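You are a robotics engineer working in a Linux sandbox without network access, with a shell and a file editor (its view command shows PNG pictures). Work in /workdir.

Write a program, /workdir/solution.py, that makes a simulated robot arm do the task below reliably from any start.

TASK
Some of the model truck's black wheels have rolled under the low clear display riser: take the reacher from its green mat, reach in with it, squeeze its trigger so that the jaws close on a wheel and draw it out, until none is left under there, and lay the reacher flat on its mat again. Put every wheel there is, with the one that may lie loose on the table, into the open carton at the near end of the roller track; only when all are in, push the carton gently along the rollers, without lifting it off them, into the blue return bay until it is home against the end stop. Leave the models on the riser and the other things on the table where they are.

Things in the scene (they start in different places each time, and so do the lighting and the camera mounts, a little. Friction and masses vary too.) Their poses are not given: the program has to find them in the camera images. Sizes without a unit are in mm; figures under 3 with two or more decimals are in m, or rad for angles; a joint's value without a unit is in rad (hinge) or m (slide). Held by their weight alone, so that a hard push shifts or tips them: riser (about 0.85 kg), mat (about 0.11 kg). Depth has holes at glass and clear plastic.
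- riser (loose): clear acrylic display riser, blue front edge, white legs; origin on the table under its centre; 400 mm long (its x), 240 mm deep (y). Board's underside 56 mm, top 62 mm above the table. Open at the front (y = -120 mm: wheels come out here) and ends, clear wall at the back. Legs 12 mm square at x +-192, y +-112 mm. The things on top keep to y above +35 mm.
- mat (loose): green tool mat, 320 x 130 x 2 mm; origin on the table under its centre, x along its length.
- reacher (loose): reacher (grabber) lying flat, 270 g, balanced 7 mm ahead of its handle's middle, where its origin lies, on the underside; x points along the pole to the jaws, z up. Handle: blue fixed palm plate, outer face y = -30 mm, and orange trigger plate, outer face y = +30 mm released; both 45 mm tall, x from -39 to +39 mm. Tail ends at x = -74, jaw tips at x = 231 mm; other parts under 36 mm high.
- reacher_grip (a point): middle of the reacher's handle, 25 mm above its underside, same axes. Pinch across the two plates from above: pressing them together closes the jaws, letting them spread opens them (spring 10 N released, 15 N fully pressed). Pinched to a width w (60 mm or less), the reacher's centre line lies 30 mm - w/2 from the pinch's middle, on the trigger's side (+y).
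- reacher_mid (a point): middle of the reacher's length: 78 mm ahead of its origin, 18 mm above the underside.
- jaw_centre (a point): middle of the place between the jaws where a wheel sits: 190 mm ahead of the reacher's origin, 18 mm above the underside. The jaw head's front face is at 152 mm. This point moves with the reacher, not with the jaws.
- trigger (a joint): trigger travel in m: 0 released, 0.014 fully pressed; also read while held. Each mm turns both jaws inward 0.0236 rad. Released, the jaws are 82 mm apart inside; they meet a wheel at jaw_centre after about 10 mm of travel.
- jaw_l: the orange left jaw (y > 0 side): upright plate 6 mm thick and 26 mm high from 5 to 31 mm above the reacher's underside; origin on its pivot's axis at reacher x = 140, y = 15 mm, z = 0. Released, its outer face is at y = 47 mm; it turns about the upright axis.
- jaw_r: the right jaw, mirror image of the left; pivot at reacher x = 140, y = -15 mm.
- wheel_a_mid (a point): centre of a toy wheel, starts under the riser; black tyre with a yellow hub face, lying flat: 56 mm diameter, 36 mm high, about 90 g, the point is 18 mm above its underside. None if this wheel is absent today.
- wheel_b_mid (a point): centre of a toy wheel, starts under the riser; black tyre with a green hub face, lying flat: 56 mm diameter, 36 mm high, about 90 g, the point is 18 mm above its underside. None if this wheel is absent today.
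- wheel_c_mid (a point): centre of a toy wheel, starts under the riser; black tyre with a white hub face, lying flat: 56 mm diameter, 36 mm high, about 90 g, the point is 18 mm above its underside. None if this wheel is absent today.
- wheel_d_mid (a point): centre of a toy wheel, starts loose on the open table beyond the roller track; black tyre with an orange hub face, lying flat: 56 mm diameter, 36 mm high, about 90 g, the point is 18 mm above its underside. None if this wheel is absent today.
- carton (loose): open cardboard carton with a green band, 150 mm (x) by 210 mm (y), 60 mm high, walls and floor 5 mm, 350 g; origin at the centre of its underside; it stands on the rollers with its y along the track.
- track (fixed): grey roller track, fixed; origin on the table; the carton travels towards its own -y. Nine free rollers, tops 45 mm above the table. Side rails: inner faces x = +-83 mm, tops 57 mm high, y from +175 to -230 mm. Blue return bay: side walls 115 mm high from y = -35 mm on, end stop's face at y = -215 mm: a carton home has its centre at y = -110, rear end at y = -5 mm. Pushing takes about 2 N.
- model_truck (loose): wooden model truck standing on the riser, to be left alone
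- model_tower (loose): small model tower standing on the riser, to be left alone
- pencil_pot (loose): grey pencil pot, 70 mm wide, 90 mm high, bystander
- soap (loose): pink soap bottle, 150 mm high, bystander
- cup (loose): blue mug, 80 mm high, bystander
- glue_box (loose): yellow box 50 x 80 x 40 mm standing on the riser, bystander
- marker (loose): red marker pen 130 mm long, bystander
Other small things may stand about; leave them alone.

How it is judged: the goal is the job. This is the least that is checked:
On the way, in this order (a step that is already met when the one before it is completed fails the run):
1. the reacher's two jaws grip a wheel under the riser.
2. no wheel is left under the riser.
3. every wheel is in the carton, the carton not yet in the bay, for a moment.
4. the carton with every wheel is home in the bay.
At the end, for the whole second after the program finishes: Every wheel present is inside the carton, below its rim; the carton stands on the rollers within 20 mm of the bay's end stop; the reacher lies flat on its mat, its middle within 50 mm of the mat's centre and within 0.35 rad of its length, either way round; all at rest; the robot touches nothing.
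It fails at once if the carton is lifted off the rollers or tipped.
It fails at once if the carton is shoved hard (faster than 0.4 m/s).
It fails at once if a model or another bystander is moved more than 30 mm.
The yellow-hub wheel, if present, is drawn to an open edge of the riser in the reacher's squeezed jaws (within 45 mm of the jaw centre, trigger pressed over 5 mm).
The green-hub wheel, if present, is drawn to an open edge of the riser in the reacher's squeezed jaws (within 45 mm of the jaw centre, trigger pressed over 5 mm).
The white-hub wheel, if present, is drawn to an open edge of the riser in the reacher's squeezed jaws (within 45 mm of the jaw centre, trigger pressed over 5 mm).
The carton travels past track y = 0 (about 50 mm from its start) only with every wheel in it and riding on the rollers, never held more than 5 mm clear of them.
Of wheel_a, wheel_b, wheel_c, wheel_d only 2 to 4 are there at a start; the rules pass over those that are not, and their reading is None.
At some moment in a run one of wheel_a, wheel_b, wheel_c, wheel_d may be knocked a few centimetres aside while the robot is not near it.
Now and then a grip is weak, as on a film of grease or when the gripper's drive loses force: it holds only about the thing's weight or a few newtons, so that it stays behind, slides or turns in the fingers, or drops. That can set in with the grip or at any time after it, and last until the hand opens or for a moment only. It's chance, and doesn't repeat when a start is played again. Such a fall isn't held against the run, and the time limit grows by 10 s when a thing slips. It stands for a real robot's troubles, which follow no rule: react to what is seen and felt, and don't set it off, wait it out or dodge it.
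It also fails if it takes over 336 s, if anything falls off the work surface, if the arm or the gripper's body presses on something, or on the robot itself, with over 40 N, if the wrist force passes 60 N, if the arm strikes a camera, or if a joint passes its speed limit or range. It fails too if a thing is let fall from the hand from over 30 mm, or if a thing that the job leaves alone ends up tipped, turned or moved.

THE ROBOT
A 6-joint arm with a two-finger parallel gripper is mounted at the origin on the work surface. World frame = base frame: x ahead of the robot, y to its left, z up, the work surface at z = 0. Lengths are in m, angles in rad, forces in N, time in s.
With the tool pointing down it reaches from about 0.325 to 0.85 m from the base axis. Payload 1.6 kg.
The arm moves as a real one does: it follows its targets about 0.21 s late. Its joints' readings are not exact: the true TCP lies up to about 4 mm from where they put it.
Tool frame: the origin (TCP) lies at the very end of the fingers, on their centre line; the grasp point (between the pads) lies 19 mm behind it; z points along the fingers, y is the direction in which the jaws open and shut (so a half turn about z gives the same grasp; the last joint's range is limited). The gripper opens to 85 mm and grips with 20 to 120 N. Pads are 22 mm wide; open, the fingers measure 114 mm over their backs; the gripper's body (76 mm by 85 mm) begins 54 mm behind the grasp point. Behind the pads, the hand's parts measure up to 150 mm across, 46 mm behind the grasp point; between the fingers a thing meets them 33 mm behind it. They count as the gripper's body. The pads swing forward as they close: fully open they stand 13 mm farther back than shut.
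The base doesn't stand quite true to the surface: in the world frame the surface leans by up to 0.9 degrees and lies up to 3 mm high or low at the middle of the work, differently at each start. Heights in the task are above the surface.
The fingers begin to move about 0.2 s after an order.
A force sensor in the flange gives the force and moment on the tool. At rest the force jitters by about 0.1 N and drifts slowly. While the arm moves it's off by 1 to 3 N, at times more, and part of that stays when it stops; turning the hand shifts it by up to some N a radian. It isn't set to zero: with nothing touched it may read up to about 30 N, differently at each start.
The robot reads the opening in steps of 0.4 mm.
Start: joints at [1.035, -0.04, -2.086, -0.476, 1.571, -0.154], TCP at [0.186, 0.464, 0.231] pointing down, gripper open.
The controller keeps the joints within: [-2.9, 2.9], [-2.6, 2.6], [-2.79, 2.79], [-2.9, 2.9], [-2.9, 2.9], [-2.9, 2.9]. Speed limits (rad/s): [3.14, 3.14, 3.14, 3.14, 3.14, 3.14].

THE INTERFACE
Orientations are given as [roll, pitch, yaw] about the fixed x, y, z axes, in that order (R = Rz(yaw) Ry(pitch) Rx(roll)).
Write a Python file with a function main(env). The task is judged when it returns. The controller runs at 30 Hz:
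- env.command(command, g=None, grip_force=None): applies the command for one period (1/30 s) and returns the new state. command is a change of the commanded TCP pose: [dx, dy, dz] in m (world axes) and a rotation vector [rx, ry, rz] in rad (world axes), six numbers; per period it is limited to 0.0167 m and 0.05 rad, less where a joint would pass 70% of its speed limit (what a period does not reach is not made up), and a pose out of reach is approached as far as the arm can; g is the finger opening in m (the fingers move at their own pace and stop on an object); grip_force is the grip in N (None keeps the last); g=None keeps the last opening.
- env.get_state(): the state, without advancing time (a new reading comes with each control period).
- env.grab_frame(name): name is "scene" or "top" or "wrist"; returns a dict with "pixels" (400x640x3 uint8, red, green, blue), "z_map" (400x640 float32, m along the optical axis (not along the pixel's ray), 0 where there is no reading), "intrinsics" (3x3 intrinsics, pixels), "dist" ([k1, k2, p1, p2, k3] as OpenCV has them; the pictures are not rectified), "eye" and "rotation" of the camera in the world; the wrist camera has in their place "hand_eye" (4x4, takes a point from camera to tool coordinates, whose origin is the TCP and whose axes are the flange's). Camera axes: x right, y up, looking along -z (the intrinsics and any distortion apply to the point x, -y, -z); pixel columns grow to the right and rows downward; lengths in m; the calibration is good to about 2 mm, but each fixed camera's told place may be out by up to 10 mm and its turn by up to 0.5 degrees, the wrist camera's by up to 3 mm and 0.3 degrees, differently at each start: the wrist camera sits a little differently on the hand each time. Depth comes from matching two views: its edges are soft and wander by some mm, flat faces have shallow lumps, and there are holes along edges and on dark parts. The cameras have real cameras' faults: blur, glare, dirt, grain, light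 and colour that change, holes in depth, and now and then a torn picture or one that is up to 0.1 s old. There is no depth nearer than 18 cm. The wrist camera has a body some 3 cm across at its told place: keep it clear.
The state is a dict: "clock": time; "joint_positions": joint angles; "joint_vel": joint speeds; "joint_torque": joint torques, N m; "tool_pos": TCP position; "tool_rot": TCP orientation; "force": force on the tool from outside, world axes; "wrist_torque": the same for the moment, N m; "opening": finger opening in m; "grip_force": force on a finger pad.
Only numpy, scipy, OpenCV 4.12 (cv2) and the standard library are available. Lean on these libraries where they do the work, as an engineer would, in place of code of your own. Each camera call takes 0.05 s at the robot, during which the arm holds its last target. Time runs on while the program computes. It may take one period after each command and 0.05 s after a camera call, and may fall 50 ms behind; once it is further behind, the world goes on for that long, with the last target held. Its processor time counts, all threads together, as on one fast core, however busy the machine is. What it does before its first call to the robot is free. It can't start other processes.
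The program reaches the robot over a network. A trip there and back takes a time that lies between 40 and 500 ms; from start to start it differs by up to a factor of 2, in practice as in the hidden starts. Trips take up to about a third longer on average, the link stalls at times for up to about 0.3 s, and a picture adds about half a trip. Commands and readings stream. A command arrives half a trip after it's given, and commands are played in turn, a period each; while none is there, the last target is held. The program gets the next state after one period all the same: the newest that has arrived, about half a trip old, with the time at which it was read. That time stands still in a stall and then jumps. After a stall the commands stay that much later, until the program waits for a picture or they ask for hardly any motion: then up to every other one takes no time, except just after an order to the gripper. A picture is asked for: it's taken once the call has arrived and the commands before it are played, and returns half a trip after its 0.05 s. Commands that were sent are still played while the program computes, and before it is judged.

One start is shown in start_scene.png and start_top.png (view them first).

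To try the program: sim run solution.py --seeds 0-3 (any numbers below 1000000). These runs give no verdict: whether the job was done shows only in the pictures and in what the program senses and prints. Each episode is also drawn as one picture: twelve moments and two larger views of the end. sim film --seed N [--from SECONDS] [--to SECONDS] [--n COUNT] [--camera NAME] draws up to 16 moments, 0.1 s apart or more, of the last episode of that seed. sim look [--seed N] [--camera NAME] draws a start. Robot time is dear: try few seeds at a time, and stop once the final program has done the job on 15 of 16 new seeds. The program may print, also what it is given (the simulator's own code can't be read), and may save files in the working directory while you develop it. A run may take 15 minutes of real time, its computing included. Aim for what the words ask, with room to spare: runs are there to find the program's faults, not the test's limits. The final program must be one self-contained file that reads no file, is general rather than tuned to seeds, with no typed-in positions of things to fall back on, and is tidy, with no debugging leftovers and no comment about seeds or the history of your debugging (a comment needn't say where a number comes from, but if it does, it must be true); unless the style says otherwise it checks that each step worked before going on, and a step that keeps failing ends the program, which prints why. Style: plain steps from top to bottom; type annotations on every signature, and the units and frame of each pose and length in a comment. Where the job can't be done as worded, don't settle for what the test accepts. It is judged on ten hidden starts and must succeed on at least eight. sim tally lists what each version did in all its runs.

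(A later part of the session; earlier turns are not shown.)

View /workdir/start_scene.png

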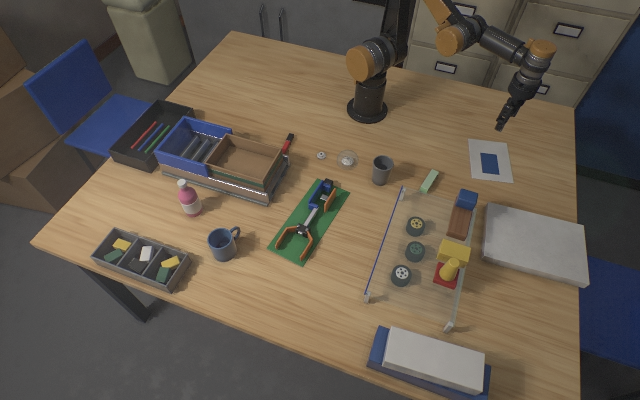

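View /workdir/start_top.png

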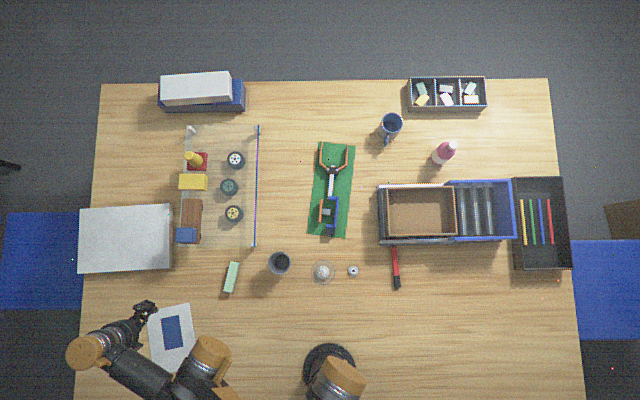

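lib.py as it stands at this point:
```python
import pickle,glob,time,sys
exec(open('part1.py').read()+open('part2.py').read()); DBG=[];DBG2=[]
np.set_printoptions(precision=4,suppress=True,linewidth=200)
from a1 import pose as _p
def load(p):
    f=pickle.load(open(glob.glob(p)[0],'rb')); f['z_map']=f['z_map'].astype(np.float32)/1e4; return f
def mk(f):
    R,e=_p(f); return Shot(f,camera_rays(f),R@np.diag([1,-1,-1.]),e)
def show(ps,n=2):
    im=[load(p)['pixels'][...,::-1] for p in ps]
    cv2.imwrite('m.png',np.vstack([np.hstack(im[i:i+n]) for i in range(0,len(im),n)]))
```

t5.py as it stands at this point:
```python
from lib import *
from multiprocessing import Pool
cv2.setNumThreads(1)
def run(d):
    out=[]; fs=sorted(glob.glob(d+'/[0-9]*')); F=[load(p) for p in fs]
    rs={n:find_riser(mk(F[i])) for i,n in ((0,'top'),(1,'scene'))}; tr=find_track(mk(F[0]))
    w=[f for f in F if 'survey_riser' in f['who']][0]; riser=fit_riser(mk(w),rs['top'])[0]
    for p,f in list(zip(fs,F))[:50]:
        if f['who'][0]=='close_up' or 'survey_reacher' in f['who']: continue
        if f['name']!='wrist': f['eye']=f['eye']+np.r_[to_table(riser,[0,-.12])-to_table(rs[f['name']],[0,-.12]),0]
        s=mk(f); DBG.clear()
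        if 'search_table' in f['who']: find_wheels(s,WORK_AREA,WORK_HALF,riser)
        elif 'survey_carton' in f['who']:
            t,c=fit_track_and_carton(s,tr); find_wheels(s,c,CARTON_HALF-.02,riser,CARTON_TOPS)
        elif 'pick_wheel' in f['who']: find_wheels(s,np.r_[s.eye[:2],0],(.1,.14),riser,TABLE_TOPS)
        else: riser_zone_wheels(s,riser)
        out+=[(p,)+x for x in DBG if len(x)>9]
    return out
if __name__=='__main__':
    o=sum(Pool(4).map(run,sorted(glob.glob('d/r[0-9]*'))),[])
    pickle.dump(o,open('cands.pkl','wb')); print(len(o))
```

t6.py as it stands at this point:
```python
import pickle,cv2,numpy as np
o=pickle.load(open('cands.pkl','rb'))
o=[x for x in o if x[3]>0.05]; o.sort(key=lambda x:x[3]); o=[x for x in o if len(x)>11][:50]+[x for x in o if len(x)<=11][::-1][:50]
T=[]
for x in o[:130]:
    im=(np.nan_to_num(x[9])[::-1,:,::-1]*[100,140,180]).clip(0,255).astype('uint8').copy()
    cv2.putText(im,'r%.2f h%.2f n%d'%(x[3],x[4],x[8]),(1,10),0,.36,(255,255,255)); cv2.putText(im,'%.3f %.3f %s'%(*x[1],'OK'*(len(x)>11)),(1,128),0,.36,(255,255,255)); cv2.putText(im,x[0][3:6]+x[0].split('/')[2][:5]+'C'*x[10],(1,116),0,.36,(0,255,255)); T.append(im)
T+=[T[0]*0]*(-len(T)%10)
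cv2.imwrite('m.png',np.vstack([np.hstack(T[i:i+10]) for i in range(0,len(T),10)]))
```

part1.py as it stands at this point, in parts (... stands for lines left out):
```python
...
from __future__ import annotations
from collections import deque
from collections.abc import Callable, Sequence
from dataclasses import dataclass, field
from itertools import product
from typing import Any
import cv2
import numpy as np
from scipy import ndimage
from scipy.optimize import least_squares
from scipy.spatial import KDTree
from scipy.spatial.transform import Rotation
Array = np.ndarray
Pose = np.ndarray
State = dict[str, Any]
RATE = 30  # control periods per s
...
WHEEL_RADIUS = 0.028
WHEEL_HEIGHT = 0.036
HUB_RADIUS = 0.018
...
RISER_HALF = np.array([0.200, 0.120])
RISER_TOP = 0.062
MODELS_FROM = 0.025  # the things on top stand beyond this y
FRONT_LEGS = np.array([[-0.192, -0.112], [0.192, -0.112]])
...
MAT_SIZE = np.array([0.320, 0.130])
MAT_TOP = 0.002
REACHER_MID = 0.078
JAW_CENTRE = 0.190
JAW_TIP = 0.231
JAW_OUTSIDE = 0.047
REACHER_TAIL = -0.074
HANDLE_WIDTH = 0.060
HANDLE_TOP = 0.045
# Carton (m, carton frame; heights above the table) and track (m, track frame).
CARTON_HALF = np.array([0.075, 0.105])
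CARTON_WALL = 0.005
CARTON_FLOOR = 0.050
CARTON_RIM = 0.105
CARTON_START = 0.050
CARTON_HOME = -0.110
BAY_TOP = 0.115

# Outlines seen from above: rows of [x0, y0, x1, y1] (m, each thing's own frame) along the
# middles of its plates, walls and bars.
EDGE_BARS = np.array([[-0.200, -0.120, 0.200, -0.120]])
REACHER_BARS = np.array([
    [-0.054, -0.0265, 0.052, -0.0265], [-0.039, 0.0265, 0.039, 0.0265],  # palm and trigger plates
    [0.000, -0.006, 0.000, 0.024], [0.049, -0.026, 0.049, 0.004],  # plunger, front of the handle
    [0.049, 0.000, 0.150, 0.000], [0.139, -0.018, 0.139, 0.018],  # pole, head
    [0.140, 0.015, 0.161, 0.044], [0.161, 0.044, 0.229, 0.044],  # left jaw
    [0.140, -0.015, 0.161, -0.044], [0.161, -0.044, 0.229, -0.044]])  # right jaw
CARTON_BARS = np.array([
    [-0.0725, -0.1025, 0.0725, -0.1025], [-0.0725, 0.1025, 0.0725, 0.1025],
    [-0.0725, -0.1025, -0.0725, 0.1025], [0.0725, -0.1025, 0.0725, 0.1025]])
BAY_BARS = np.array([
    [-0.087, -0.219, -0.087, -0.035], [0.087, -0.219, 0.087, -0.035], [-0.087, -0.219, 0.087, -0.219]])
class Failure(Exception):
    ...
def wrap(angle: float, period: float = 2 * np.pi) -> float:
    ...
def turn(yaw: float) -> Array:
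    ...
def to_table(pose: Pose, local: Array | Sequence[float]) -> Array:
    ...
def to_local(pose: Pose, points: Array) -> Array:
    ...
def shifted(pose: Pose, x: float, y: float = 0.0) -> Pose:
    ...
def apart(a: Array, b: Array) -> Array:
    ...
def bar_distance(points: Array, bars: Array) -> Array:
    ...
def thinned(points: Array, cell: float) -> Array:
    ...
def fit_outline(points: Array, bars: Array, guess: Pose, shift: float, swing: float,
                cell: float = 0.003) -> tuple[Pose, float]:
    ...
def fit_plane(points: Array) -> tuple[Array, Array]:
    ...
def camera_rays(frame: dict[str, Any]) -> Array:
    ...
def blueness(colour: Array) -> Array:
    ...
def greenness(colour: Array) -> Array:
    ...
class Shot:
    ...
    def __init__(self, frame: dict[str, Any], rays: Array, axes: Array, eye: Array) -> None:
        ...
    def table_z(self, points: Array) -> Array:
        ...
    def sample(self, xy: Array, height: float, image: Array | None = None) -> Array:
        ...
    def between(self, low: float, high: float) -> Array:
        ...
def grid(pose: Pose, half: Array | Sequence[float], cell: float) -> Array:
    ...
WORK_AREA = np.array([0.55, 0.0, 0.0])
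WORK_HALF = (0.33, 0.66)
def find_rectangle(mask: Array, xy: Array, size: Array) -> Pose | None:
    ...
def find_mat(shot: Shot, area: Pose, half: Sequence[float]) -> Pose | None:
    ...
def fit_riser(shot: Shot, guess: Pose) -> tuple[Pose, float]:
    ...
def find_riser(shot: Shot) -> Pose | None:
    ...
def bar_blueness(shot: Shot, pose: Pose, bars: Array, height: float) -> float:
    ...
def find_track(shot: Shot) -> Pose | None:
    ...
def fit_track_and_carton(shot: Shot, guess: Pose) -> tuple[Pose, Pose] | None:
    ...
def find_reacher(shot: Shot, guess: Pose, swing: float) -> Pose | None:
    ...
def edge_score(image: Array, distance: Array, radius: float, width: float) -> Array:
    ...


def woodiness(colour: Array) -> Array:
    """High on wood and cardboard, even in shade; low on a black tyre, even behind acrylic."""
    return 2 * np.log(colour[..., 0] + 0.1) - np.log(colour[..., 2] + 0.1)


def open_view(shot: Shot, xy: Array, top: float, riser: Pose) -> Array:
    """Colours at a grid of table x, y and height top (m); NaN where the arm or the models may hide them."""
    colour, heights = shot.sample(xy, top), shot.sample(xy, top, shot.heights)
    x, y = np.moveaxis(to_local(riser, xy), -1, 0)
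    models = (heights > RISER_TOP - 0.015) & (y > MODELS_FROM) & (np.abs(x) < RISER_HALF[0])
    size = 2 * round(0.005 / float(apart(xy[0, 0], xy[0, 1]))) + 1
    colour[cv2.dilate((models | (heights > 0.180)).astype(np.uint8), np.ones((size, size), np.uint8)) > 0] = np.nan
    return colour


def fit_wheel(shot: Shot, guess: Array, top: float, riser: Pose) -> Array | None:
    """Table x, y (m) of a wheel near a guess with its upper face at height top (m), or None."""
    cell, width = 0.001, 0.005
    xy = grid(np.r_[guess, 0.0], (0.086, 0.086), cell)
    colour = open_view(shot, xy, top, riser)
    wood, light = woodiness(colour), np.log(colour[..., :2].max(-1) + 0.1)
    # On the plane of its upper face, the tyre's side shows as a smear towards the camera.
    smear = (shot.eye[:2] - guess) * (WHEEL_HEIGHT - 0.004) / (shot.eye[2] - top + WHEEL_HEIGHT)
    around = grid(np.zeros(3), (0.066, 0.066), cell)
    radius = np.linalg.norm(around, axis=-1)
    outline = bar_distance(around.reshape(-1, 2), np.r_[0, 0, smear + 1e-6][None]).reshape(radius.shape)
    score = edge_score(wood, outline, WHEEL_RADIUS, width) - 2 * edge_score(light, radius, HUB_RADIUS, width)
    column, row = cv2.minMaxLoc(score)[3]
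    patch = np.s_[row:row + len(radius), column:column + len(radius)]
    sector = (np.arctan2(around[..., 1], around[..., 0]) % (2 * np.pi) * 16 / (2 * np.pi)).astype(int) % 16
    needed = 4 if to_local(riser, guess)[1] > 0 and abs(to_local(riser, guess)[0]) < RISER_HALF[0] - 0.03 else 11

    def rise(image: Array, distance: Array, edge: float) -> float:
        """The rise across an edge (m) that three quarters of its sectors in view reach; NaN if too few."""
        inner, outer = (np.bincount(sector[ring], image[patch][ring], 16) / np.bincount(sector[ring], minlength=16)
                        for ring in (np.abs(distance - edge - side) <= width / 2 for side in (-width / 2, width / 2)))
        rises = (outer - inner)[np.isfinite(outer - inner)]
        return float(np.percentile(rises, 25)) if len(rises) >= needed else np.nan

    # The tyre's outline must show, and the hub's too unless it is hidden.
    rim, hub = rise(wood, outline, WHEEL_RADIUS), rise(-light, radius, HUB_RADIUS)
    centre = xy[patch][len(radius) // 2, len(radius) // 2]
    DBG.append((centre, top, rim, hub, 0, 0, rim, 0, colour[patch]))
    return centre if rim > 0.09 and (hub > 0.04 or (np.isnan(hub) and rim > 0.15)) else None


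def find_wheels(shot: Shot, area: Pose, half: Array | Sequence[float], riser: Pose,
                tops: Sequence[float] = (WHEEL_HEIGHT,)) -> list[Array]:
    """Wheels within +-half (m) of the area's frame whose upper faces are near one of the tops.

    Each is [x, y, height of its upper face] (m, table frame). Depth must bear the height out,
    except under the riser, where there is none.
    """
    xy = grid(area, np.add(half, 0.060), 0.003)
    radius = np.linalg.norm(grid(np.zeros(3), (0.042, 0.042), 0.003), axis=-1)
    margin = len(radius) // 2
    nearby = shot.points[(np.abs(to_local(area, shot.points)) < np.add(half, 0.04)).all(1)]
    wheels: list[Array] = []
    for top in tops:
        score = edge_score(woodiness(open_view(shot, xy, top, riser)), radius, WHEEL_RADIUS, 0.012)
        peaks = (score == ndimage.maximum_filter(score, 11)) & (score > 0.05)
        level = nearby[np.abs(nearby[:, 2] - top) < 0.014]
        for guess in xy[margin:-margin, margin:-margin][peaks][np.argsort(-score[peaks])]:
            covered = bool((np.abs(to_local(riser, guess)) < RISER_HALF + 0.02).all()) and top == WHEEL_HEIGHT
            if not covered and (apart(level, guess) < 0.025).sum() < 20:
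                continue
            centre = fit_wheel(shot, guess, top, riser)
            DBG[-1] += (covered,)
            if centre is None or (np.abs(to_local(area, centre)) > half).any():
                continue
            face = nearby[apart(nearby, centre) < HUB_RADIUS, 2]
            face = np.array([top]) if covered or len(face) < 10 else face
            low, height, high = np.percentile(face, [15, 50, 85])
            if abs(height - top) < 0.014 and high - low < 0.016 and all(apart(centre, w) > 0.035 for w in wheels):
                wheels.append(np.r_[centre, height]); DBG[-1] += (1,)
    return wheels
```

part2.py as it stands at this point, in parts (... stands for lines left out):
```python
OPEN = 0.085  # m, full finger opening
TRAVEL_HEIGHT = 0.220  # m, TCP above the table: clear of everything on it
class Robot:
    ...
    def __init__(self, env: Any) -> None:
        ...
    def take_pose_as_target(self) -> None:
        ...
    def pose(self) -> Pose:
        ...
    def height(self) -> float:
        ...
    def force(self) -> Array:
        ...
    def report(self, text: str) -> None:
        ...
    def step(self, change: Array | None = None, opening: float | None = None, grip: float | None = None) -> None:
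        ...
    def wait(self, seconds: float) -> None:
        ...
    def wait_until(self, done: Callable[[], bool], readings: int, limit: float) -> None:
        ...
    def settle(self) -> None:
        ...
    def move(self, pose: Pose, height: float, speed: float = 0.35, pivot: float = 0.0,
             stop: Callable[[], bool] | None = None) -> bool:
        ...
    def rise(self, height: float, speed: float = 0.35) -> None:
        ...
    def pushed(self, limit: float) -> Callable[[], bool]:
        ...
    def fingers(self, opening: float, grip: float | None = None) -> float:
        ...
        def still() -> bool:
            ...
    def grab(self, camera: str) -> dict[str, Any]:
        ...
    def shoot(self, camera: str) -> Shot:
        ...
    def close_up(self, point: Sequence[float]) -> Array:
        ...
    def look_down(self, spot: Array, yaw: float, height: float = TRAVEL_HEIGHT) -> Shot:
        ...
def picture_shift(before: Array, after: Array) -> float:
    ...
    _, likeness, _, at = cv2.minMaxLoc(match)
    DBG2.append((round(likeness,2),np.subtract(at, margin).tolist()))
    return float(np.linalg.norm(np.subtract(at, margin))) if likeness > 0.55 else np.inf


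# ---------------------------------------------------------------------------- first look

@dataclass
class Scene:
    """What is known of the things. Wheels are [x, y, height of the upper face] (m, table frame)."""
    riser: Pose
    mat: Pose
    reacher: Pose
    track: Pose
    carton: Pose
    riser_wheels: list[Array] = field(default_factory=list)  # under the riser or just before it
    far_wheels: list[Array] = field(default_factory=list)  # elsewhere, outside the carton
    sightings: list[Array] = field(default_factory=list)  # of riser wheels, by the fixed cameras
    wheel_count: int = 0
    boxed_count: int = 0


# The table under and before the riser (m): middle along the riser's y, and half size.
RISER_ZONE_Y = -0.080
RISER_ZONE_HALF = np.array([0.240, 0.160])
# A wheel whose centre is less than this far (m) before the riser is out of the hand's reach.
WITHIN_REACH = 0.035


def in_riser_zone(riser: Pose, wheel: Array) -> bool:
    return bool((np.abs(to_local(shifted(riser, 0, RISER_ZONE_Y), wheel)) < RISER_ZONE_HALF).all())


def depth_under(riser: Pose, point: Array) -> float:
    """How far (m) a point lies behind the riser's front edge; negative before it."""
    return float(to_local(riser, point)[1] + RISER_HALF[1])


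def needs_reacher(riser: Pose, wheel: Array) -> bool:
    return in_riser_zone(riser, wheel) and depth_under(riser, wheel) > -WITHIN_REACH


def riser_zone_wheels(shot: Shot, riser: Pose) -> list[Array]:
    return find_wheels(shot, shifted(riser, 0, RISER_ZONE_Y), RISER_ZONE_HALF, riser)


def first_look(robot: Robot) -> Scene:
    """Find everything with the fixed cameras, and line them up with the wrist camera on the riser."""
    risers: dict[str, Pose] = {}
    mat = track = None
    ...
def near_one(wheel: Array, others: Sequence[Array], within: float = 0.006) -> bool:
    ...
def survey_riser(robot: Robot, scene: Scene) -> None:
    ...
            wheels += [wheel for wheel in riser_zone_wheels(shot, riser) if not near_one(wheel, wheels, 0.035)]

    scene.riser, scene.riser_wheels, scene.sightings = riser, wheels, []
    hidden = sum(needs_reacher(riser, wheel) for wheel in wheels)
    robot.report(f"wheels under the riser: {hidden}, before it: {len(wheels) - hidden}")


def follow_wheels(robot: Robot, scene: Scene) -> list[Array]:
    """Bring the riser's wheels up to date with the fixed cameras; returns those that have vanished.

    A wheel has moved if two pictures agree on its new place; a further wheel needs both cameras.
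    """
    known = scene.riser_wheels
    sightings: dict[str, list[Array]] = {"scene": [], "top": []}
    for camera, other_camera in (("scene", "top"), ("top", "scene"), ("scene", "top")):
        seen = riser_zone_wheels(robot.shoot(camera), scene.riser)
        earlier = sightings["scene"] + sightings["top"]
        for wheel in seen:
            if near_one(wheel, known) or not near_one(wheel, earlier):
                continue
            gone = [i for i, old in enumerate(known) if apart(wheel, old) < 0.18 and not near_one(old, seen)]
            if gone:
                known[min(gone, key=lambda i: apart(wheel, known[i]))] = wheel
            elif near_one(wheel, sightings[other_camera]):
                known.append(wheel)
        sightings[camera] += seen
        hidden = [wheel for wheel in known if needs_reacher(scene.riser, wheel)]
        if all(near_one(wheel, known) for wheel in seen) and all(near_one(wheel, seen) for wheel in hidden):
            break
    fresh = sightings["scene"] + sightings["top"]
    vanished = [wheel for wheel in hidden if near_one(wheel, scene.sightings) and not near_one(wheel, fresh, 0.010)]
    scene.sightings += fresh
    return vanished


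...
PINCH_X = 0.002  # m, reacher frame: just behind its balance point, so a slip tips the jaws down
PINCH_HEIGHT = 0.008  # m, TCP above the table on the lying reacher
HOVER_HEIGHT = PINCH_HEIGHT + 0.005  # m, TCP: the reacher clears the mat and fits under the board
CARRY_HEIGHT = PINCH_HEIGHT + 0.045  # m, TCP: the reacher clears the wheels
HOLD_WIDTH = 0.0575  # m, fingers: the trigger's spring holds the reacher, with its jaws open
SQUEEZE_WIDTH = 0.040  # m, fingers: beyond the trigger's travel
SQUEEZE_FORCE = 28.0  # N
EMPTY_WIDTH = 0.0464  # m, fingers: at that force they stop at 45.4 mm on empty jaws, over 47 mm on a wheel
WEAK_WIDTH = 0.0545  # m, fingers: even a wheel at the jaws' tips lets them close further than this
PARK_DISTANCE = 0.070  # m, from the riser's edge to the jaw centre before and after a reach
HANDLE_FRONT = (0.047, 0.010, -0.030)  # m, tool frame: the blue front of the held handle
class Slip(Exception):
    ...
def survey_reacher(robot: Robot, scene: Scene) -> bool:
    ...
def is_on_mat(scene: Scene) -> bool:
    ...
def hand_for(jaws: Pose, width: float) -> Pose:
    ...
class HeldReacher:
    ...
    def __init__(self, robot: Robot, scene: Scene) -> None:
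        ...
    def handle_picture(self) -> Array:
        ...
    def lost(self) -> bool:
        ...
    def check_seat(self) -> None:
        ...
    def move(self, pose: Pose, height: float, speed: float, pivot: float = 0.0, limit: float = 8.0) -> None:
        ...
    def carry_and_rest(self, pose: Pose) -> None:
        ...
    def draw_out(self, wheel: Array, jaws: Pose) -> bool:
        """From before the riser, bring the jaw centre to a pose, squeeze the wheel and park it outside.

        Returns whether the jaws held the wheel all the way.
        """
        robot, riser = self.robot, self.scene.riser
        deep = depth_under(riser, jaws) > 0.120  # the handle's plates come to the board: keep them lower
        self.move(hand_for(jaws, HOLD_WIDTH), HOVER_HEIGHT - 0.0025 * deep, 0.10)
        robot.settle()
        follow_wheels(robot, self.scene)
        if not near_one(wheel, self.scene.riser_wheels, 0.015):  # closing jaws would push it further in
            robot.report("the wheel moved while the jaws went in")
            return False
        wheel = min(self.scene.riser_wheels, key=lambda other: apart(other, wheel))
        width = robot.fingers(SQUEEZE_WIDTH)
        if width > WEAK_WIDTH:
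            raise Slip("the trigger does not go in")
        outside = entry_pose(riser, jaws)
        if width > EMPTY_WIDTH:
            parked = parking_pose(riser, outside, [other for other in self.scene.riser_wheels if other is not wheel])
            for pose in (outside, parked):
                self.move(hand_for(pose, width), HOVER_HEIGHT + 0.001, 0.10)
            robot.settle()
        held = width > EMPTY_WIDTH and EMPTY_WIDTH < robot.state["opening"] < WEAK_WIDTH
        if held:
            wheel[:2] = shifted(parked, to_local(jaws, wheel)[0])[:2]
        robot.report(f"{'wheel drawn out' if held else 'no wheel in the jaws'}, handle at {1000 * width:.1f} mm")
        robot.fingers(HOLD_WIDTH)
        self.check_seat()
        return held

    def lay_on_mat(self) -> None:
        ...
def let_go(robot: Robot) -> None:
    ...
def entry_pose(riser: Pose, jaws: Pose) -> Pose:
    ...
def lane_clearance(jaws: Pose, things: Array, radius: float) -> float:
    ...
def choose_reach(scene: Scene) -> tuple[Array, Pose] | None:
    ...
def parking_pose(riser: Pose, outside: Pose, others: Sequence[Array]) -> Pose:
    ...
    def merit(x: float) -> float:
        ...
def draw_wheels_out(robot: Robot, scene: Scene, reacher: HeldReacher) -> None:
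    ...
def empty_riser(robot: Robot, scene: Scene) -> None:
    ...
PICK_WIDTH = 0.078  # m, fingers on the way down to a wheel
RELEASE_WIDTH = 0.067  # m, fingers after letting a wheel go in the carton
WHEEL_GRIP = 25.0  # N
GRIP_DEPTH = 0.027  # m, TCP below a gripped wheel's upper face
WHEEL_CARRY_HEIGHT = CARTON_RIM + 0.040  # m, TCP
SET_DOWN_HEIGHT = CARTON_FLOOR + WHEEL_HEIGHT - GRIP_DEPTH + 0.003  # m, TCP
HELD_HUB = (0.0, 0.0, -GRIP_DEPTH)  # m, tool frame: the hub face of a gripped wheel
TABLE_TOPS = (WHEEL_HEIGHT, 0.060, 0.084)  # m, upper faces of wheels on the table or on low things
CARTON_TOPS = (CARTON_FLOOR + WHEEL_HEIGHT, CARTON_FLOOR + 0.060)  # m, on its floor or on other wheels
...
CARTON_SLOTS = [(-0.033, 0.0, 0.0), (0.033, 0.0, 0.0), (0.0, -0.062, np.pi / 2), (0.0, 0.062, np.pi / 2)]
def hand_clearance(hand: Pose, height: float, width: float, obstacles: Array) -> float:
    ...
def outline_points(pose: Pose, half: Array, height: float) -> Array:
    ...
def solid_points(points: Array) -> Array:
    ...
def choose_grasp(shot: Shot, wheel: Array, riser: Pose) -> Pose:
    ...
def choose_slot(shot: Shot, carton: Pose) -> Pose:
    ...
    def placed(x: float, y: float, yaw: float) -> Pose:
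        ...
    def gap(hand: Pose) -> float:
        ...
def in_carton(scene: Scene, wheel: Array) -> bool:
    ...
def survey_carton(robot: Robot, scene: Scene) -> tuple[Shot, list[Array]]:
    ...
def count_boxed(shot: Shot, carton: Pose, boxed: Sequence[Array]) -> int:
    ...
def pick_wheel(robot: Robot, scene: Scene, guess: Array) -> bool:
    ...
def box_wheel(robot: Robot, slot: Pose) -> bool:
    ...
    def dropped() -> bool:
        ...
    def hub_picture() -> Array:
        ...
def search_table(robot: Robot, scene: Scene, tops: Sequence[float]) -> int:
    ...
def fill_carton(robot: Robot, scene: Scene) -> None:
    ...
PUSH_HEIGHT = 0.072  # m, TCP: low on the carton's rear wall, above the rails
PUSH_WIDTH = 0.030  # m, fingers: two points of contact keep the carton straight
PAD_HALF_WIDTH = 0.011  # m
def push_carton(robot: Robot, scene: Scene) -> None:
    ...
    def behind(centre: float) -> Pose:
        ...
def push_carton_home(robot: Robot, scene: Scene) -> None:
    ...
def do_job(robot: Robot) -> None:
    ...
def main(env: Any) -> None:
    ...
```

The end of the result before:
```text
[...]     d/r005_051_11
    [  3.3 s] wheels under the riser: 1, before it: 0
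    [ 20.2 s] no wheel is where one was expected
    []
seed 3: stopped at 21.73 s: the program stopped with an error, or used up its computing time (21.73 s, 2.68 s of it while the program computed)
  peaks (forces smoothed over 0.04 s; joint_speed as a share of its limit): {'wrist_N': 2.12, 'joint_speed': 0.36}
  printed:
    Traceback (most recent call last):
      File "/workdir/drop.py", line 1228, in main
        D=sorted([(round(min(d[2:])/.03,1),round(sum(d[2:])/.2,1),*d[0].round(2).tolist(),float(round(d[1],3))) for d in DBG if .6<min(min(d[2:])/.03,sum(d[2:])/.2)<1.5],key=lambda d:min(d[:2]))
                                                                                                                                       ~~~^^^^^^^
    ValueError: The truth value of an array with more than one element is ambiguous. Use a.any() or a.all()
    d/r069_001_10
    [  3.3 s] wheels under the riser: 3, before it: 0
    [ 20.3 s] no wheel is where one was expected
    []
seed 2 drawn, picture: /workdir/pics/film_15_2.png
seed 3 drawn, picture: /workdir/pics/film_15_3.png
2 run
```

```bash
cd /workdir; sed -i '/^    D=sorted/d; /marginal/d' hook.py; sed -i 's/DBG.append((centre, top, rim, hub, 0, 0, rim, 0, colour\[patch\]))/DBG.append((centre, top, rim, hub, 0, 0, rim, 0, colour[patch])); del DBG[:-400]/' part1.py; python3 -c "
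from lib import *
g=lambda p:sorted(glob.glob(p))
a=g('d/r005*/*wrist*');b=g('d/r069*/*wrist*');c=g('d/r074_195_12/*wrist*')
show([a[-2],g('d/r005*/*top*')[-1],b[-2],g('d/r069*/*top*')[-1],c[-2],c[-1]])
for p in c[-2:]:
  s=mk(load(p)); t,k=fit_track_and_carton(s,np.array([.48,-.34,0])); DBG.clear(); print(find_wheels(s,k,CARTON_HALF-.02,np.array([.59,.35,0]),CARTON_TOPS)); print([(d[0],d[1],round(d[2],2),round(d[3],2)) for d in DBG if d[2]>.03])
"
```

View /workdir/m.png

```text
[array([ 0.5206, -0.2973,  0.0857]), array([ 0.4884, -0.3603,  0.0857])]
[(array([ 0.4546, -0.3003]), 0.086, 0.09, 0.22), (array([ 0.4466, -0.3905]), 0.086, 0.04, -0.0), (array([ 0.4581, -0.2996]), 0.086, 0.05, 0.13), (array([ 0.4073, -0.4013]), 0.086, 0.03, -0.03), (array([ 0.5206, -0.2973]), 0.086, 0.2, 0.8), (array([ 0.4884, -0.3603]), 0.086, 0.14, 0.61), (array([ 0.4511, -0.3862]), 0.11, 0.09, -0.01)]
[array([ 0.4575, -0.4493,  0.0856])]
[(array([ 0.4575, -0.4493]), 0.086, 0.2, 0.46), (array([ 0.5334, -0.3445]), 0.086, 0.06, -0.05), (array([ 0.5357, -0.5046]), 0.086, 0.04, -0.05), (array([ 0.5363, -0.5066]), 0.086, 0.03, -0.05), (array([ 0.4582, -0.4511]), 0.086, 0.1, 0.38), (array([ 0.4093, -0.5241]), 0.086, 0.03, -0.06), (array([ 0.5119, -0.566 ]), 0.086, 0.04, -0.04)]
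```

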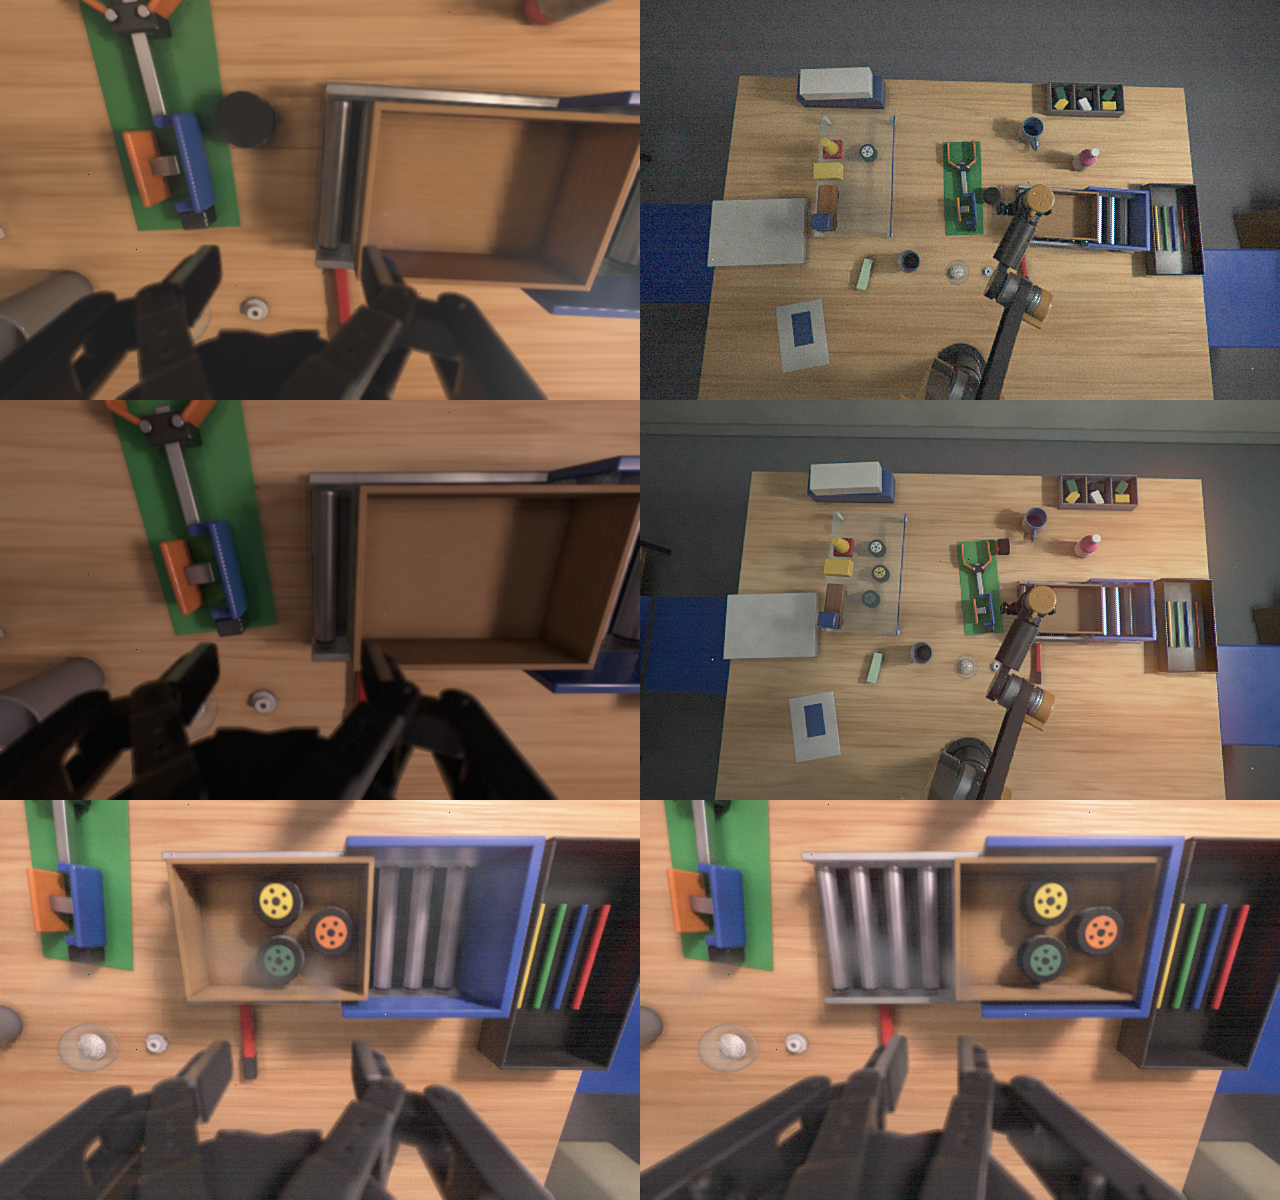

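```bash
cd /workdir; python3 - <<'E'
s=open('part1.py').read()
def rep(a,b):
    global s
    assert s.count(a)==1,(a,s.count(a)); s=s.replace(a,b)
rep('''        score = edge_score(woodiness(open_view(shot, xy, top, riser)), radius, WHEEL_RADIUS, 0.012)
        peaks = (score == ndimage.maximum_filter(score, 11)) & (score > 0.05)
''','''        colour = open_view(shot, xy, top, riser)
        score = (edge_score(woodiness(colour), radius, WHEEL_RADIUS, 0.009)
                 - edge_score(lightness(colour), radius, HUB_RADIUS, 0.006))
        peaks = (score == ndimage.maximum_filter(score, 11)) & (score > 0.07)
''')
rep("np.log(colour[..., :2].max(-1) + 0.1)","lightness(colour)")
rep("def open_view",'''def lightness(colour: Array) -> Array:
    """Higher on a hub of any colour than on its tyre."""
    return np.log(colour[..., :2].max(-1) + 0.1)


def open_view''')
s+='''

@dataclass
class Lump:
    """A black thing of a wheel's size: a wheel that fell, and lies hub down, leans or stands on its tread."""
    wheel: Array  # x, y and height of its upper side (m, table frame)
    axle: float | None  # if it stands, the direction of its axle (rad, table frame)


def find_lumps(shot: Shot, area: Pose, half: Array | Sequence[float], track: Pose) -> list[Lump]:
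    """Black lumps within +-half (m) of the area's frame, from depth. Only on the track may they lie high."""
    cell = 0.003
    reach = np.add(half, 0.06)
    dark = shot.between(0.018, 0.140) & (shot.point_colour[:, :2].max(1) < 0.55)
    points = shot.points[dark & (np.abs(to_local(area, shot.points)) < reach).all(1)]
    on_track = (np.abs(to_local(shifted(track, 0, TRACK_MIDDLE), points)) < TRACK_HALF).all(1)
    points = points[~on_track | (points[:, 2] > CARTON_FLOOR + 0.012)]
    column, row = ((to_local(area, points) + reach) / cell).astype(int).T
    mask = np.zeros(np.ceil(2 * reach[::-1] / cell).astype(int) + 1, np.uint8)
    mask[row, column] = 1
    mask = ndimage.binary_fill_holes(cv2.morphologyEx(mask, cv2.MORPH_CLOSE, np.ones((3, 3), np.uint8)))
    thick = cv2.morphologyEx(mask.astype(np.uint8), cv2.MORPH_OPEN, cv2.getStructuringElement(cv2.MORPH_ELLIPSE, (9, 9)))
    count, labels = cv2.connectedComponents(thick)
    lumps = []
    for label in range(1, count):
        own = points[labels[row, column] == label]
        if len(own) < 30:
            continue
        centre, sides, degrees = cv2.minAreaRect(own[:, :2].astype(np.float32))
        middle, top = np.percentile(own[:, 2], [60, 95])
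        high = (np.abs(to_local(shifted(track, 0, TRACK_MIDDLE), np.array(centre))) < TRACK_HALF + 0.02).all()
        if 0.044 < max(sides) < 0.070 and min(sides) > 0.028 and (top < 0.075 or high):
            standing = min(sides) < 0.044 and top > 0.046
            axle = np.radians(degrees) + (sides[0] > sides[1]) * np.pi / 2
            lumps.append(Lump(np.r_[centre, top if standing else middle], axle if standing else None))
    return lumps
'''
rep("BAY_TOP = 0.115\n","BAY_TOP = 0.115\nTRACK_MIDDLE = -0.0275\nTRACK_HALF = np.array([0.092, 0.205])\n")
open('part1.py','w').write(s)
E
cat > t7.py <<'E'
from lib import *
from multiprocessing import Pool
cv2.setNumThreads(1)
def run(d):
    out=[]; fs=sorted(glob.glob(d+'/[0-9]*')); tr=find_track(mk(load(fs[0])))
    for p in fs[:48]:
        f=load(p)
        if f['who'][0]=='close_up' or 'follow_wheels' in f['who']: continue
        s=mk(f)
        L=find_lumps(s,WORK_AREA,WORK_HALF,tr) if f['name']!='wrist' else find_lumps(s,np.r_[s.eye[:2],0],(.12,.2),tr)
        if L: out.append(p[2:]+' '+f['who'][2]+' '+' '.join(f'{l.wheel.round(3)}{"" if l.axle is None else "STAND %.2f"%l.axle}' for l in L))
    return out
print('\n'.join(sum(Pool(4).map(run,['d/r005_051_11','d/r069_001_10','d/r074_195_12','d/r031_170_6']),[])))
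E
OMP_NUM_THREADS=1 python3 t7.py; OMP_NUM_THREADS=1 python3 t5.py && python3 t6.py
```

View /workdir/m.png

```text
r005_051_11/000_top_000.1.pkl main [ 0.684 -0.228  0.03 ]
r005_051_11/006_wrist_010.1.pkl pick_wheel [ 0.67  -0.233  0.036]
r005_051_11/007_wrist_020.2.pkl pick_wheel [ 0.548 -0.097  0.036]
r005_051_11/008_top_020.6.pkl main [ 0.559 -0.093  0.035]
r005_051_11/009_wrist_021.4.pkl main [ 0.549 -0.096  0.036]
r069_001_10/000_top_000.1.pkl main [ 0.923 -0.424  0.027] [0.346 0.148 0.047]
r069_001_10/001_scene_000.4.pkl main [ 0.773 -0.216  0.068]STAND 0.14
r069_001_10/006_wrist_009.9.pkl pick_wheel [ 0.656 -0.222  0.036]
r069_001_10/009_wrist_021.7.pkl main [ 0.621 -0.016  0.03 ]
r074_195_12/027_wrist_060.7.pkl pick_wheel [0.692 0.14  0.036]
r074_195_12/030_wrist_073.6.pkl pick_wheel [0.692 0.14  0.036]
r074_195_12/034_wrist_090.8.pkl pick_wheel [0.526 0.175 0.036]
r074_195_12/037_wrist_105.5.pkl survey_carton [ 0.525 -0.298  0.085]
r074_195_12/038_wrist_107.7.pkl pick_wheel [ 0.676 -0.223  0.036]
r074_195_12/041_wrist_121.6.pkl survey_carton [ 0.489 -0.361  0.085] [ 0.525 -0.297  0.085]
r074_195_12/044_scene_126.4.pkl search_table [ 0.768 -0.244  0.067]STAND 0.20
r074_195_12/047_wrist_132.0.pkl survey_carton [ 0.488 -0.362  0.085] [ 0.525 -0.297  0.085]
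r031_170_6/000_top_000.1.pkl do_job [ 0.919 -0.422  0.028]
r031_170_6/003_top_003.6.pkl do_job [ 0.918 -0.416  0.028]
r031_170_6/005_wrist_006.8.pkl survey_reacher [0.653 0.007 0.029]
r031_170_6/018_wrist_042.8.pkl pick_wheel [0.528 0.137 0.035]
r031_170_6/021_wrist_056.7.pkl survey_carton [ 0.44  -0.306  0.085]
r031_170_6/022_wrist_058.8.pkl pick_wheel [ 0.657 -0.202  0.036]
r031_170_6/025_wrist_070.9.pkl survey_carton [ 0.516 -0.34   0.085] [ 0.436 -0.306  0.085]
r031_170_6/027_top_074.4.pkl do_job [ 0.919 -0.421  0.029] [ 0.435 -0.302  0.078]
r031_170_6/031_wrist_080.2.pkl survey_carton [ 0.516 -0.34   0.085] [ 0.436 -0.306  0.085]
r031_170_6/032_wrist_097.6.pkl survey_carton [ 0.512 -0.479  0.084]
5981
```

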